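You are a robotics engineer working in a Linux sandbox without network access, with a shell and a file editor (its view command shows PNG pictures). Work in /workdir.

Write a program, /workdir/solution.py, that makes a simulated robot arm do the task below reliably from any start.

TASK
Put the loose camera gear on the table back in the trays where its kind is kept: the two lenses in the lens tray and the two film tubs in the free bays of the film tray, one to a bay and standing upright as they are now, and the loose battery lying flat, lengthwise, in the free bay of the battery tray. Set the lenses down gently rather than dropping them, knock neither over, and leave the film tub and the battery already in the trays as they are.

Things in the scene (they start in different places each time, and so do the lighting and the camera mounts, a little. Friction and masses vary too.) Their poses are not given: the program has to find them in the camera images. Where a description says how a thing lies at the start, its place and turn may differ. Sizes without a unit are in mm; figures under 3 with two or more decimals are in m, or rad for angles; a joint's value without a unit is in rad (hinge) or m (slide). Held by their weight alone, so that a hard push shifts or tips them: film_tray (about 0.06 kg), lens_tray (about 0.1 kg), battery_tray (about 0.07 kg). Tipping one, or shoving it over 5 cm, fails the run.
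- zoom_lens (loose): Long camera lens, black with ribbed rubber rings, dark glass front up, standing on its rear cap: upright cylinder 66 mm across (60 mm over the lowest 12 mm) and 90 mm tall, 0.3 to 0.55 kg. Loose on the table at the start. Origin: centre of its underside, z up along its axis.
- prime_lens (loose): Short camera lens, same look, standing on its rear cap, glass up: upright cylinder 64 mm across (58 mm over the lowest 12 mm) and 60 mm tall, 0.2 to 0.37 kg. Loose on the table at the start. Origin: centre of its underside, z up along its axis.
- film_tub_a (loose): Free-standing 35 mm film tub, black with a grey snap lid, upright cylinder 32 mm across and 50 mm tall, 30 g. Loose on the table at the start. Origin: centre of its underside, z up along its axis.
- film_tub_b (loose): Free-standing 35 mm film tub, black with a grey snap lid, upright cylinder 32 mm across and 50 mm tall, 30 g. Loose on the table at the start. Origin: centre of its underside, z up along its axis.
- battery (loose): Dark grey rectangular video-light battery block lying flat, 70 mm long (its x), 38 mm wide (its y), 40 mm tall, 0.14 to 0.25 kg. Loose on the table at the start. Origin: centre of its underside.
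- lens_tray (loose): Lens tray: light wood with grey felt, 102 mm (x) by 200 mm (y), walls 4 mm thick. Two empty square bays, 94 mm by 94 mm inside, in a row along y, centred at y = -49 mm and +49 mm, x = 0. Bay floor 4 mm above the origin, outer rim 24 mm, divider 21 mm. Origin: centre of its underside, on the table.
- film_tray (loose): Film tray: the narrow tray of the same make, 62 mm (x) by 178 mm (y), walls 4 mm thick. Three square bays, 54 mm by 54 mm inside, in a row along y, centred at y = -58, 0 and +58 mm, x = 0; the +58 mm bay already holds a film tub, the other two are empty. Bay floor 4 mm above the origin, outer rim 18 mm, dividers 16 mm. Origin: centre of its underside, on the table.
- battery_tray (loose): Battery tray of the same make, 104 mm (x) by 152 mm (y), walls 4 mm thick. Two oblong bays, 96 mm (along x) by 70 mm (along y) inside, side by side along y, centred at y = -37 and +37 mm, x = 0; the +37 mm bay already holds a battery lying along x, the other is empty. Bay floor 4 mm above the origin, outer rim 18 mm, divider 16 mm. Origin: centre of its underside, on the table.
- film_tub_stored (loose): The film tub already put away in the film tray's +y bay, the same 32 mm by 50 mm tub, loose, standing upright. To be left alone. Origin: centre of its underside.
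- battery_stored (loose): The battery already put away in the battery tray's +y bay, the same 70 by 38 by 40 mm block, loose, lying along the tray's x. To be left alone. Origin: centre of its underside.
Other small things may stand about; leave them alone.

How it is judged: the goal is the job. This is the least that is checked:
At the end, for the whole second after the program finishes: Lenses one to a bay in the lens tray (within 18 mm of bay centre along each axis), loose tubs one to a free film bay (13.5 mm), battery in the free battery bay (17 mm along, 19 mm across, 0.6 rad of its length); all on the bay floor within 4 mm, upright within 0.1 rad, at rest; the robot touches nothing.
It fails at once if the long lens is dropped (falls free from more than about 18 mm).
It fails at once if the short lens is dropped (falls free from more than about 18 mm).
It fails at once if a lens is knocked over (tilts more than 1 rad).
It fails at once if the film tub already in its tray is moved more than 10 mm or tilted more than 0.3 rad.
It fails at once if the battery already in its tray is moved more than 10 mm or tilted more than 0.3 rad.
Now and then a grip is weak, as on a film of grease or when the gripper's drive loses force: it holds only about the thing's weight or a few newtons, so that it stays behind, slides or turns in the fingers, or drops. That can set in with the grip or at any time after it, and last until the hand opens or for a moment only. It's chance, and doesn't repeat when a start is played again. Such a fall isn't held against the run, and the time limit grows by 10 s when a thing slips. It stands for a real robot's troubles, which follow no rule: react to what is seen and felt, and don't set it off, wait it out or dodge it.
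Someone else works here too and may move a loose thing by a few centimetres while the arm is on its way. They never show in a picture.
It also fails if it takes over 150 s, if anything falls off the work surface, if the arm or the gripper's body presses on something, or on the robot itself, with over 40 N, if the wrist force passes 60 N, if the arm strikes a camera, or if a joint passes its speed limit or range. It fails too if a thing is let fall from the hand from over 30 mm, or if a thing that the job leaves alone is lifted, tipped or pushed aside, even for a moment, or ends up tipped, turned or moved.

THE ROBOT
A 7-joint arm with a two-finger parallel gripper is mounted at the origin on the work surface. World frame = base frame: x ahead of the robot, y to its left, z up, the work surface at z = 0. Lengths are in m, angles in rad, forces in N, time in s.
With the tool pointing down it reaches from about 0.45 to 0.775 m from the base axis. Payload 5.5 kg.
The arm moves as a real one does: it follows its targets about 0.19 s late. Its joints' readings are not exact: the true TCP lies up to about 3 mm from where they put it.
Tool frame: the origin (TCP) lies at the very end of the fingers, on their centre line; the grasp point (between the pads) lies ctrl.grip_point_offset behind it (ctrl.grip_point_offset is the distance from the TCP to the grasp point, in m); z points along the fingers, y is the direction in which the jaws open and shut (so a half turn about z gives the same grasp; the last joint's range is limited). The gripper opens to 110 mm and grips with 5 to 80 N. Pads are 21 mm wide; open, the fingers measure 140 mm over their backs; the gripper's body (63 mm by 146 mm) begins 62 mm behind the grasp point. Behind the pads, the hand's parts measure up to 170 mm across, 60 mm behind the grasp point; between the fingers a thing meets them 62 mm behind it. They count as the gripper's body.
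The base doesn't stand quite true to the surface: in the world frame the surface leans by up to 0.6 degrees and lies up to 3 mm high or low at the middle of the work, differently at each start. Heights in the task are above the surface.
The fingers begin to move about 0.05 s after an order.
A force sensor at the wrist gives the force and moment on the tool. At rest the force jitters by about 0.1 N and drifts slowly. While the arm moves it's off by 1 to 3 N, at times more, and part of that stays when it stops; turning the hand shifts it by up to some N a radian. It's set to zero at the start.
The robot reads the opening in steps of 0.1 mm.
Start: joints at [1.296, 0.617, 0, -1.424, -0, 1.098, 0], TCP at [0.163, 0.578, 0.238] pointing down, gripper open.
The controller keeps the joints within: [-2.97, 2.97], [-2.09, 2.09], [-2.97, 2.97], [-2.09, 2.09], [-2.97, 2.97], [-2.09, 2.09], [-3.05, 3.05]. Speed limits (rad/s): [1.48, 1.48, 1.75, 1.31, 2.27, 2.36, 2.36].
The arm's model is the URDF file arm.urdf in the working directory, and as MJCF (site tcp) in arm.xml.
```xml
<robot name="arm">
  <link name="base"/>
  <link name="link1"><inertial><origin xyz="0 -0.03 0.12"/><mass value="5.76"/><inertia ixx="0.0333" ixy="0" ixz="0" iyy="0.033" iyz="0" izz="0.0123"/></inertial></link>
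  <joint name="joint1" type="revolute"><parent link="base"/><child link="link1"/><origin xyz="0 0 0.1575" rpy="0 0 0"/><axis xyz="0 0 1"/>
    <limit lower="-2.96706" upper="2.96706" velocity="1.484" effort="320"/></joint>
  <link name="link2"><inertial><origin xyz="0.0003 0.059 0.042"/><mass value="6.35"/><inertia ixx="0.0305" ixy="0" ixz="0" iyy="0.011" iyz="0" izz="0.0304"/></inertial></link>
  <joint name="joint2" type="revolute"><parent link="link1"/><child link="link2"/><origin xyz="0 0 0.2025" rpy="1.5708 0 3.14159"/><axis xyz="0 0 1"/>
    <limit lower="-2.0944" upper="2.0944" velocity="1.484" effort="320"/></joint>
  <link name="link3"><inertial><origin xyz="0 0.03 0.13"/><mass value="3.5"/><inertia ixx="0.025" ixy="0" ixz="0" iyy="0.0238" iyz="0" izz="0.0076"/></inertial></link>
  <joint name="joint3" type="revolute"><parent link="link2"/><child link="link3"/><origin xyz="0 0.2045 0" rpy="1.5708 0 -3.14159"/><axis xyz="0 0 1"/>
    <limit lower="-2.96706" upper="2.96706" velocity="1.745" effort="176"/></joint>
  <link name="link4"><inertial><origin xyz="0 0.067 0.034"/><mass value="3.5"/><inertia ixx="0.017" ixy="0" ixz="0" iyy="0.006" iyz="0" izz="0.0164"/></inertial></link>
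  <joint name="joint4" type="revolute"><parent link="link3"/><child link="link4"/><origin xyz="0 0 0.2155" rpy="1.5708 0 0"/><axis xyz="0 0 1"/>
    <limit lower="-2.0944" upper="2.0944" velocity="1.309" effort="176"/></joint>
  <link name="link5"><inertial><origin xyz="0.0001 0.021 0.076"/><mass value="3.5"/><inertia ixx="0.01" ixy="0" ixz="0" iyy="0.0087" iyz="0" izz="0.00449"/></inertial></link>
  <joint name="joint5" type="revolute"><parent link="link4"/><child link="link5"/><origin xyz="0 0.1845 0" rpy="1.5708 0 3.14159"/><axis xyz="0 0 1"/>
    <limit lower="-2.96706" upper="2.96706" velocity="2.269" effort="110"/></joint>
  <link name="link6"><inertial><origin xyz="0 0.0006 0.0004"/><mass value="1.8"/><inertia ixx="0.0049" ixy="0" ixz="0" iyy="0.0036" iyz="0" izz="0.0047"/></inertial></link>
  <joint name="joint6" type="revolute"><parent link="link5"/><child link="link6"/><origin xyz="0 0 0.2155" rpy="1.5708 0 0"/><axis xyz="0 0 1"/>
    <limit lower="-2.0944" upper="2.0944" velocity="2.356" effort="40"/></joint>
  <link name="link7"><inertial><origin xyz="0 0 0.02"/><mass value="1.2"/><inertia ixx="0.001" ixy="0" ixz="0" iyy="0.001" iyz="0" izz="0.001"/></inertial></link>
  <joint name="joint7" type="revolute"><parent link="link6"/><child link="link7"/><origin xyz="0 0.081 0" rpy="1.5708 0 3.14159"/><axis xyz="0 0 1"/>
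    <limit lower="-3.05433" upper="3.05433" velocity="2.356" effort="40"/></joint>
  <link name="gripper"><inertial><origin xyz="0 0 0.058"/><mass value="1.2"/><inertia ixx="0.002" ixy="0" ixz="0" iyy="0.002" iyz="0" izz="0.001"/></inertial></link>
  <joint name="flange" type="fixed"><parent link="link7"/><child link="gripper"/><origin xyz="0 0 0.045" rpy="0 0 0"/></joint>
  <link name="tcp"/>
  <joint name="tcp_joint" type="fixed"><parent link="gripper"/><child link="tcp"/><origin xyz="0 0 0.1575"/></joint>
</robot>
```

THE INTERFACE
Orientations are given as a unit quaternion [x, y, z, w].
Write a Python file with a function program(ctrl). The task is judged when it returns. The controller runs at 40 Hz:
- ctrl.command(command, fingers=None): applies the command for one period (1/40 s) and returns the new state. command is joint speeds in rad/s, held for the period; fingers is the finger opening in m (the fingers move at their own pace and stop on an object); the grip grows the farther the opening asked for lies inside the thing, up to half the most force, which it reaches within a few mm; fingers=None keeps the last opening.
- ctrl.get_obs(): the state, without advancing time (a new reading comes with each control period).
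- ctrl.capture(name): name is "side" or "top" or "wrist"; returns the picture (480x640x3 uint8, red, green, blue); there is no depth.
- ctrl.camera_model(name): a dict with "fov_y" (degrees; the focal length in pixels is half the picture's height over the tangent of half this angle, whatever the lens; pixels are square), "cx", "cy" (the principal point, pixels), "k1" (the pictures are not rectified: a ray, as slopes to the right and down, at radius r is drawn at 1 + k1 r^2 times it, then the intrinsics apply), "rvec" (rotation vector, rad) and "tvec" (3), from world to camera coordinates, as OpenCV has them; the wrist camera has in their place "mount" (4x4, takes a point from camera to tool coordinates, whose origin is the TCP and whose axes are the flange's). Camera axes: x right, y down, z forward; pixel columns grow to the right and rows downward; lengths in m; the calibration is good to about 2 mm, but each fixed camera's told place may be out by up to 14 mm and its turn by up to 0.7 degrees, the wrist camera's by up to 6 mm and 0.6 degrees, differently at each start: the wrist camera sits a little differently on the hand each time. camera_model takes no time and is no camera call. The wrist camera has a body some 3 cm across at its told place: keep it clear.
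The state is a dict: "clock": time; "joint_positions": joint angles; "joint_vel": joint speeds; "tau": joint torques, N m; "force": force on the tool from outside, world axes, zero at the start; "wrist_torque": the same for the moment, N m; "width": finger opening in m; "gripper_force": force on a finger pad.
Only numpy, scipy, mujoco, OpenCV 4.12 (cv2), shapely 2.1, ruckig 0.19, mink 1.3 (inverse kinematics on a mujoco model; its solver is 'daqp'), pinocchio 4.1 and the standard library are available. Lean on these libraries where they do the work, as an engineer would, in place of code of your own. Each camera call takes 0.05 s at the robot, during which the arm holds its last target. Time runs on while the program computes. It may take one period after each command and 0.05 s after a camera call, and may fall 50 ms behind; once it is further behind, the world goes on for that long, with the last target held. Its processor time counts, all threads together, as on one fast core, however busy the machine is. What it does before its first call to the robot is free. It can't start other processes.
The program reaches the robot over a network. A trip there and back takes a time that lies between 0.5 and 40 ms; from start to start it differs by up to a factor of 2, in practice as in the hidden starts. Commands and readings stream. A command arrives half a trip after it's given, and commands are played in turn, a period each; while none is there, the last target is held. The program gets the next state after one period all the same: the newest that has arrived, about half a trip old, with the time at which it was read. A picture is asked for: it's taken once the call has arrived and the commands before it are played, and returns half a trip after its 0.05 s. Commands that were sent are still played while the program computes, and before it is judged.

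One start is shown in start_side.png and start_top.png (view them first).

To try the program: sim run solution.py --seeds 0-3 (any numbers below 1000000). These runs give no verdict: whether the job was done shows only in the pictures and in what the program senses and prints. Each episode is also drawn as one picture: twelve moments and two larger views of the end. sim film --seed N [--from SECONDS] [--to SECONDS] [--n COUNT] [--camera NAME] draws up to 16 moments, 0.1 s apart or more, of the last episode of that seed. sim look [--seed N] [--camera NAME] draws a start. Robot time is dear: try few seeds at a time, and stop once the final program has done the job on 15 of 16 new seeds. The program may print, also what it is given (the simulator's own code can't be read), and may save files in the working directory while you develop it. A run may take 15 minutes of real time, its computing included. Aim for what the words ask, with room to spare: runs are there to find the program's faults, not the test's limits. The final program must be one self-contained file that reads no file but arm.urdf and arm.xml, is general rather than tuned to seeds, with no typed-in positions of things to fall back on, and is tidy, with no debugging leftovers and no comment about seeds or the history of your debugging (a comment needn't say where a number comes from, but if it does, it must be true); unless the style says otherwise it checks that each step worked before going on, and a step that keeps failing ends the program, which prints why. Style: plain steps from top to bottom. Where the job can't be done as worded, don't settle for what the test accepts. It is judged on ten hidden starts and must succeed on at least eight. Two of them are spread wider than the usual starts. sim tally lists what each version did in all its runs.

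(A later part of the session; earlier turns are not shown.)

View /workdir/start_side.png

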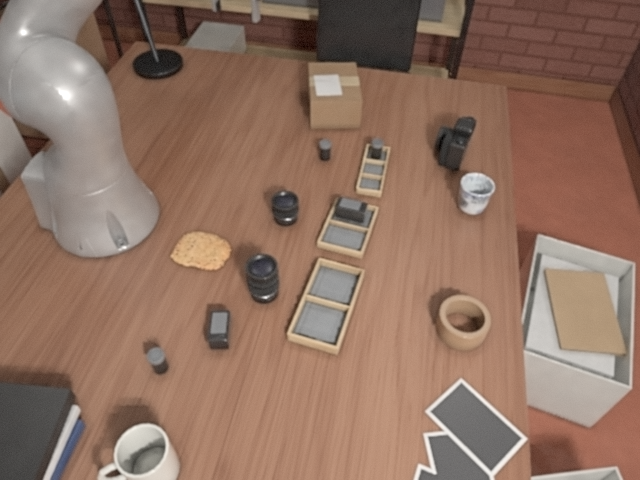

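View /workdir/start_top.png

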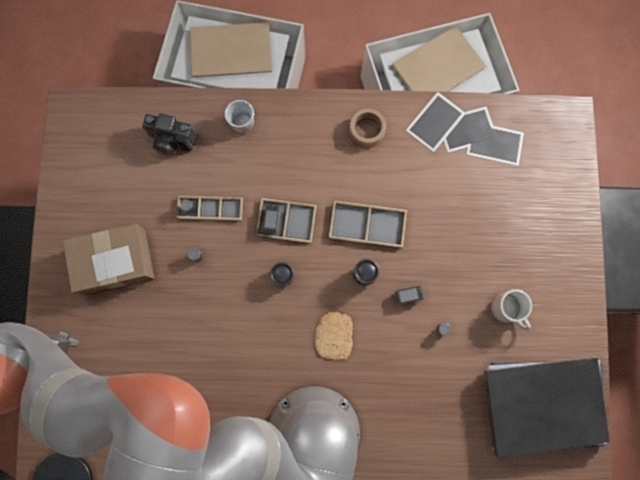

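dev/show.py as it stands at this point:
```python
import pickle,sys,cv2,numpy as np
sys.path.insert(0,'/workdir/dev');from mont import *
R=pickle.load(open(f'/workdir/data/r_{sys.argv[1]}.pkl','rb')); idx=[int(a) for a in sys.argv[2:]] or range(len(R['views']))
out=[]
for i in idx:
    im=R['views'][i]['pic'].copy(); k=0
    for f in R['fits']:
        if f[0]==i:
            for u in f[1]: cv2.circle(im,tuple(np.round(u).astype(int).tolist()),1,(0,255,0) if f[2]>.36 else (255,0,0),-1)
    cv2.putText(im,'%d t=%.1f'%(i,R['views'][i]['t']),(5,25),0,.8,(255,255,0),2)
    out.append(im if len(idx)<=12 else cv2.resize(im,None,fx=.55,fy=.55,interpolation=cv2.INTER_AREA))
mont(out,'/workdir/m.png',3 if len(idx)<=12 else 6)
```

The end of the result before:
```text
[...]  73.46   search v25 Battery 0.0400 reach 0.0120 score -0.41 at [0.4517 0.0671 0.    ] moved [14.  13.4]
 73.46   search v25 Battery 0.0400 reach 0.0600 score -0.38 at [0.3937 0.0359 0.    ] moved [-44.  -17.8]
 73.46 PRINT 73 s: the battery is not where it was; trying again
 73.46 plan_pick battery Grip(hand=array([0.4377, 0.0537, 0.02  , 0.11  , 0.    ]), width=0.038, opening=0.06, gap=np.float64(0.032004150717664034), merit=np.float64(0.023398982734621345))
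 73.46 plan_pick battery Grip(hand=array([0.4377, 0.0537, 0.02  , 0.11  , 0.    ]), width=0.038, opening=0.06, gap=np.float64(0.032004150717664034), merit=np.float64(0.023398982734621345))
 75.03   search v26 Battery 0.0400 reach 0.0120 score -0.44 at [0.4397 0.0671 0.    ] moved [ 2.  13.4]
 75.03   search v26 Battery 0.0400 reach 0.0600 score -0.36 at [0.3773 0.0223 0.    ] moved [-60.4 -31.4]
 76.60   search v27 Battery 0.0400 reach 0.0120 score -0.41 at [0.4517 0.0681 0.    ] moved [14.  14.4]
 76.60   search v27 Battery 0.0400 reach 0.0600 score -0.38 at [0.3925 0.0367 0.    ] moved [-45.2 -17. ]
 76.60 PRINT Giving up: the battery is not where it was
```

```bash
cd /workdir; python dev/show.py 31605 8 9 10 12 13 14 16 17 18 19 20 21; cat > dev/trace.py <<'E'
import pickle,sys,numpy as np,mujoco
R=pickle.load(open(f'/workdir/data/r_{sys.argv[1]}.pkl','rb')); L=np.array(R['log']); a,b=map(float,sys.argv[2:4]); st=int(sys.argv[4]) if len(sys.argv)>4 else 1
m=mujoco.MjModel.from_xml_path('/workdir/arm.xml');d=mujoco.MjData(m)
for l in L[(L[:,0]>=a)&(L[:,0]<=b)][::st]:
    d.qpos[:]=l[7:14];mujoco.mj_kinematics(m,d)
    print('%.3f F %6.1f %6.1f %6.1f w %.1f gf %.1f o %.1f'%(*l[:4],l[4]*1e3,l[5],l[6]*1e3),(d.site_xpos[0]*1e3).round(1),l[14:].round(2))
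E
python dev/trace.py 31605 51.4 53.3 2;  python dev/trace.py 31605 24.7 25.7 2; python dev/trace.py 31605 63.8 64.6 1
```

View /workdir/m.png

```text
51.400 F   -2.0   -0.2   -1.4 w 37.8 gf 39.9 o 26.0 [ 584.  -221.8   42.9] [0.01 0.   0.01]
51.450 F   -3.1   -0.2   -1.7 w 37.8 gf 39.9 o 26.0 [ 584.  -221.7   40.1] [-0.    0.    0.01]
51.500 F   -1.8   -0.5   -1.5 w 37.8 gf 39.9 o 26.0 [ 584.  -221.7   37.8] [-0.01 -0.    0.02]
51.550 F   -2.0   -0.6   -1.9 w 37.8 gf 39.9 o 26.0 [ 584.  -221.7   35.8] [-0.02  0.    0.01]
51.600 F   -2.9    0.1   -1.7 w 37.8 gf 39.9 o 26.0 [ 584.  -221.7   34.4] [-0.01  0.    0.01]
51.650 F   -2.7    0.0   -1.8 w 37.8 gf 39.9 o 26.0 [ 584.  -221.7   33.3] [0.   0.01 0.01]
51.700 F   -2.6   -0.0   -2.1 w 37.8 gf 39.9 o 26.0 [ 584.  -221.7   32.7] [-0.01  0.01  0.01]
51.750 F   -2.5    0.1   -1.6 w 37.8 gf 39.9 o 26.0 [ 584.  -221.7   32.3] [-0.02  0.    0.01]
51.800 F   -2.5    0.2   -1.6 w 37.8 gf 39.9 o 26.0 [ 584.  -221.7   32. ] [-0.01  0.02  0.02]
51.850 F   -2.4   -0.2   -1.3 w 37.8 gf 39.9 o 26.0 [ 584.  -221.7   31.9] [-0.02  0.    0.02]
51.900 F   -2.6   -0.1   -1.4 w 37.8 gf 39.9 o 26.0 [ 584.  -221.7   31.7] [-0.    0.02  0.02]
51.950 F   -2.8   -0.0   -1.5 w 37.8 gf 39.9 o 26.0 [ 584.  -221.7   31.6] [-0.02 -0.    0.01]
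52.000 F   -2.7   -0.1   -1.4 w 37.8 gf 39.9 o 26.0 [ 584.  -221.8   31.5] [-0.01  0.01  0.02]
52.050 F   -2.8    0.0   -1.5 w 37.8 gf 39.9 o 26.0 [ 584.  -221.8   31.3] [-0.01  0.    0.  ]
52.100 F   -2.5   -0.4   -1.7 w 37.8 gf 39.9 o 26.0 [ 584.  -221.8   31.1] [-0.01  0.01  0.02]
52.150 F   -2.6   -0.1   -1.6 w 37.8 gf 39.9 o 26.0 [ 584.  -221.8   30.7] [-0.01  0.02  0.02]
52.200 F   -2.6   -0.2   -1.5 w 37.8 gf 39.9 o 26.0 [ 584.  -221.8   30.3] [-0.01 -0.    0.01]
52.250 F   -2.9    0.1   -1.3 w 37.8 gf 39.9 o 26.0 [ 584.  -221.8   29.8] [-0.01  0.02  0.01]
52.300 F   -2.8   -0.2   -1.4 w 37.8 gf 39.9 o 26.0 [ 584.  -221.8   29.3] [-0.01  0.01  0.01]
52.350 F   -2.3    0.3   -1.5 w 37.8 gf 39.9 o 26.0 [ 584.  -221.8   28.8] [-0.01  0.    0.01]
52.400 F   -2.2    0.1   -1.5 w 37.8 gf 39.9 o 26.0 [ 584.  -221.7   28.2] [-0.02  0.01  0.02]
52.450 F   -2.7    0.2   -1.4 w 37.8 gf 39.9 o 26.0 [ 584.  -221.8   27.6] [-0.    0.01  0.01]
52.500 F   -2.8    0.2   -1.5 w 37.8 gf 39.9 o 26.0 [ 584.  -221.8   27. ] [-0.02  0.01  0.02]
52.550 F   -2.3   -0.2   -1.2 w 37.8 gf 39.9 o 26.0 [ 584.  -221.8   26.4] [-0.01  0.    0.01]
52.600 F   -2.9   -0.4   -1.6 w 37.8 gf 39.9 o 26.0 [ 584.  -221.8   25.8] [-0.    0.01  0.03]
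52.650 F   -2.7   -0.7   -1.3 w 37.8 gf 39.9 o 26.0 [ 584.  -221.8   25.2] [-0.01  0.02  0.01]
52.700 F   -6.4    3.1   16.9 w 37.8 gf 39.9 o 26.0 [ 584.  -221.7   24.6] [ 0.28  0.67 -0.01]
52.750 F   -9.8    3.3   30.7 w 37.8 gf 39.9 o 26.0 [ 584.2 -221.8   24.5] [0.34 1.35 0.03]
52.800 F   -7.6    2.4   24.0 w 37.8 gf 39.9 o 26.0 [ 584.4 -221.9   24.6] [0.2  0.99 0.04]
52.850 F   -4.7    1.1   12.8 w 37.8 gf 39.9 o 26.0 [ 584.3 -221.9   24.6] [0.02 0.45 0.03]
52.900 F   -2.8    0.3   -2.1 w 37.8 gf 39.9 o 26.0 [ 584.3 -221.8   24.8] [-0.02  0.01  0.02]
52.950 F   -2.6   -0.0   -0.8 w 37.8 gf 39.9 o 26.0 [ 584.  -221.8   25.3] [-0.01  0.04  0.01]
53.000 F   -2.7    0.1   -1.2 w 37.8 gf 39.9 o 26.0 [ 584.1 -221.8   25.5] [-0.02  0.    0.02]
53.050 F   -2.7    0.1   -1.9 w 37.8 gf 39.9 o 26.0 [ 584.1 -221.8   25.4] [-0.02  0.01  0.01]
53.100 F   -2.7   -0.0   -2.7 w 37.8 gf 39.9 o 26.0 [ 584.1 -221.8   25.6] [-0.01  0.    0.01]
53.150 F   -2.5    0.6   -2.9 w 37.8 gf 39.9 o 26.0 [ 584.1 -221.8   26.8] [-0.01  0.02  0.01]
53.200 F   -2.4   -0.4   -3.9 w 37.8 gf 39.9 o 26.0 [ 584.1 -221.8   29.3] [-0.01  0.01  0.  ]
53.250 F   -2.4   -0.3   -3.7 w 37.8 gf 39.9 o 26.0 [ 584.1 -221.8   33.5] [-0.01  0.    0.01]
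53.300 F   -3.1   -0.3   -2.7 w 37.8 gf 39.9 o 26.0 [ 584.1 -221.8   39.6] [-0.01  0.01  0.01]
24.717 F   -3.4    1.9   -3.6 w 65.6 gf 40.0 o 54.0 [557.6 259.   55.4] [0.01 0.01 0.03]
24.767 F   -3.0    1.6   -3.7 w 65.6 gf 40.0 o 54.0 [557.6 259.   55.3] [0.   0.01 0.04]
24.817 F   -3.4    1.8   -3.6 w 65.6 gf 40.0 o 54.0 [557.6 259.   55. ] [0.01 0.02 0.04]
24.867 F   -3.5    1.7   -3.4 w 65.6 gf 40.0 o 54.0 [557.6 259.   54.7] [0.01 0.01 0.04]
24.917 F   -3.5    1.8   -3.6 w 65.6 gf 40.0 o 54.0 [557.6 259.   54.3] [0.01 0.01 0.04]
24.967 F   -3.2    1.4   -3.9 w 65.6 gf 40.0 o 54.0 [557.6 259.   53.8] [0.02 0.01 0.04]
25.017 F   -3.3    1.3   -3.5 w 65.6 gf 40.0 o 54.0 [557.6 259.   53.3] [0.   0.01 0.05]
25.067 F   -3.3    1.4   -3.4 w 65.6 gf 40.0 o 54.0 [557.6 259.   52.7] [0.01 0.01 0.04]
25.117 F   -3.1    1.5   -3.2 w 65.6 gf 40.0 o 54.0 [557.6 259.   52.1] [0.   0.01 0.04]
25.167 F   -3.3    1.6   -3.3 w 65.6 gf 40.0 o 54.0 [557.6 259.   51.6] [0.02 0.02 0.03]
25.217 F   -3.3    1.8   -3.4 w 65.6 gf 40.0 o 54.0 [557.6 259.   51. ] [0.02 0.01 0.04]
25.267 F   -3.2    1.6   -3.3 w 65.6 gf 40.0 o 54.0 [557.6 259.   50.4] [0.   0.01 0.04]
25.317 F   -3.2    1.6   -3.2 w 65.6 gf 40.0 o 54.0 [557.6 259.   49.8] [-0.01  0.    0.04]
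25.367 F   -3.4    1.7   -3.5 w 65.6 gf 40.0 o 54.0 [557.6 259.   49.2] [0.01 0.02 0.04]
25.417 F   -3.7    1.8   -3.4 w 65.6 gf 40.0 o 54.0 [557.6 259.   48.6] [0.   0.02 0.04]
25.467 F   -4.3   -3.2   13.9 w 65.6 gf 40.0 o 54.0 [557.7 258.9  48.1] [-0.79  0.37  0.04]
25.517 F   -8.9   -3.6   25.7 w 65.6 gf 40.0 o 87.6 [557.9 258.9  48. ] [-0.89  1.29  0.04]
25.567 F   -3.2    1.9   -0.1 w 72.4 gf 0.0 o 87.6 [557.8 259.   47.9] [ 0.03 -0.01  0.05]
25.617 F   -3.4    1.8   -0.1 w 82.2 gf 0.0 o 87.6 [557.7 259.   47.8] [0.   0.02 0.04]
25.667 F   -3.3    1.6    0.1 w 85.7 gf 0.0 o 87.6 [557.7 259.   48. ] [-0.    0.02  0.04]
63.808 F   -1.2   -0.1    0.2 w 31.4 gf 40.0 o 20.0 [716.3  28.2  35.1] [-0.    0.    0.01]
63.833 F   -1.0   -0.3   -0.0 w 31.4 gf 40.0 o 20.0 [716.3  28.2  34.9] [-0.01 -0.01 -0.  ]
63.858 F   -1.1   -0.3    0.1 w 31.4 gf 40.0 o 20.0 [716.3  28.2  34.7] [-0.01  0.01  0.01]
63.883 F   -1.2   -0.5    0.0 w 31.4 gf 40.0 o 20.0 [716.3  28.2  34.4] [-0.01  0.    0.01]
63.908 F   -1.2   -0.3    0.3 w 31.4 gf 40.0 o 20.0 [716.3  28.2  34.2] [0.   0.   0.01]
63.933 F   -1.2   -0.1   -0.1 w 31.4 gf 40.0 o 20.0 [716.3  28.2  33.9] [-0.01  0.01 -0.  ]
63.958 F   -1.4   -0.2   -0.0 w 31.4 gf 40.0 o 20.0 [716.3  28.2  33.6] [-0.02  0.   -0.  ]
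63.983 F   -1.4   -0.6    0.2 w 31.4 gf 40.0 o 20.0 [716.3  28.2  33.4] [-0.01  0.01 -0.  ]
64.008 F   -1.0   -0.5   -0.0 w 31.4 gf 40.0 o 20.0 [716.3  28.2  33.1] [-0.02 -0.   -0.  ]
64.033 F   -1.2   -0.4    0.0 w 31.4 gf 40.0 o 20.0 [716.3  28.2  32.8] [-0.01  0.01  0.01]
64.058 F   -1.5   -0.2    0.1 w 31.4 gf 40.0 o 20.0 [716.3  28.2  32.5] [-0.01  0.   -0.  ]
64.083 F   -1.3   -0.5    0.2 w 31.4 gf 40.0 o 20.0 [716.3  28.2  32.2] [-0.02  0.01  0.01]
64.108 F   -1.2   -0.0    0.2 w 31.4 gf 40.0 o 20.0 [716.3  28.2  31.9] [ 0.01  0.01 -0.  ]
64.133 F   -1.5   -0.3    0.5 w 31.4 gf 40.0 o 20.0 [716.3  28.2  31.6] [-0.02  0.02  0.  ]
64.158 F   -1.9   -0.3    0.0 w 31.4 gf 40.0 o 20.0 [716.3  28.2  31.3] [-0.01  0.02 -0.  ]
64.183 F   -1.5   -0.4    0.3 w 31.4 gf 40.0 o 20.0 [716.3  28.2  31. ] [-0.01 -0.    0.01]
64.208 F   -1.7   -0.6    0.3 w 31.4 gf 40.0 o 20.0 [716.3  28.2  30.7] [-0.01 -0.    0.  ]
64.233 F   -1.6   -0.7    0.3 w 31.4 gf 40.0 o 20.0 [716.3  28.2  30.4] [-0.02  0.   -0.  ]
64.258 F   -1.4   -1.0    0.1 w 31.4 gf 40.0 o 20.0 [716.3  28.2  30.1] [-0.01 -0.    0.01]
64.283 F   -1.5   -0.8    0.5 w 31.4 gf 40.0 o 20.0 [716.3  28.2  29.8] [-0.02 -0.   -0.01]
64.308 F   -1.3   -0.7    0.1 w 31.4 gf 40.0 o 20.0 [716.3  28.2  29.5] [-0.01  0.01  0.01]
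64.333 F   -1.6   -0.5   -0.0 w 31.4 gf 40.0 o 20.0 [716.3  28.2  29.2] [-0.01  0.01 -0.  ]
64.358 F   -1.7    0.0    0.2 w 31.4 gf 40.0 o 20.0 [716.3  28.2  28.9] [-0.01  0.01  0.  ]
64.383 F   -3.4   -1.7   12.0 w 31.4 gf 40.0 o 20.0 [716.3  28.2  28.6] [-0.23  0.28  0.01]
64.408 F   -5.6   -1.1   18.1 w 31.4 gf 40.0 o 20.0 [716.4  28.2  28.5] [0.   0.94 0.01]
64.433 F   -7.3   -1.2   22.5 w 31.4 gf 40.0 o 53.4 [716.4  28.2  28.5] [0.05 1.23 0.02]
64.458 F   -6.1   -1.3   21.9 w 31.4 gf 40.0 o 53.4 [716.5  28.2  28.5] [0.   1.08 0.01]
64.483 F   -0.1   -0.6    1.1 w 32.9 gf 0.0 o 53.4 [716.6  28.2  28.5] [-0.01 -0.1   0.  ]
64.508 F   -1.6   -0.7    0.3 w 38.3 gf 0.0 o 53.4 [716.5  28.2  28.2] [-0.01  0.05  0.01]
64.533 F   -1.6   -0.5   -0.1 w 44.4 gf 0.0 o 53.4 [716.4  28.2  28.1] [-0.01  0.03  0.  ]
64.558 F   -1.4   -0.8    0.4 w 48.1 gf 0.0 o 53.4 [716.3  28.2  28.1] [-0.01  0.01  0.01]
64.583 F   -1.4   -0.6    0.3 w 50.2 gf 0.0 o 53.4 [716.3  28.2  28.2] [-0.01  0.02 -0.01]
```

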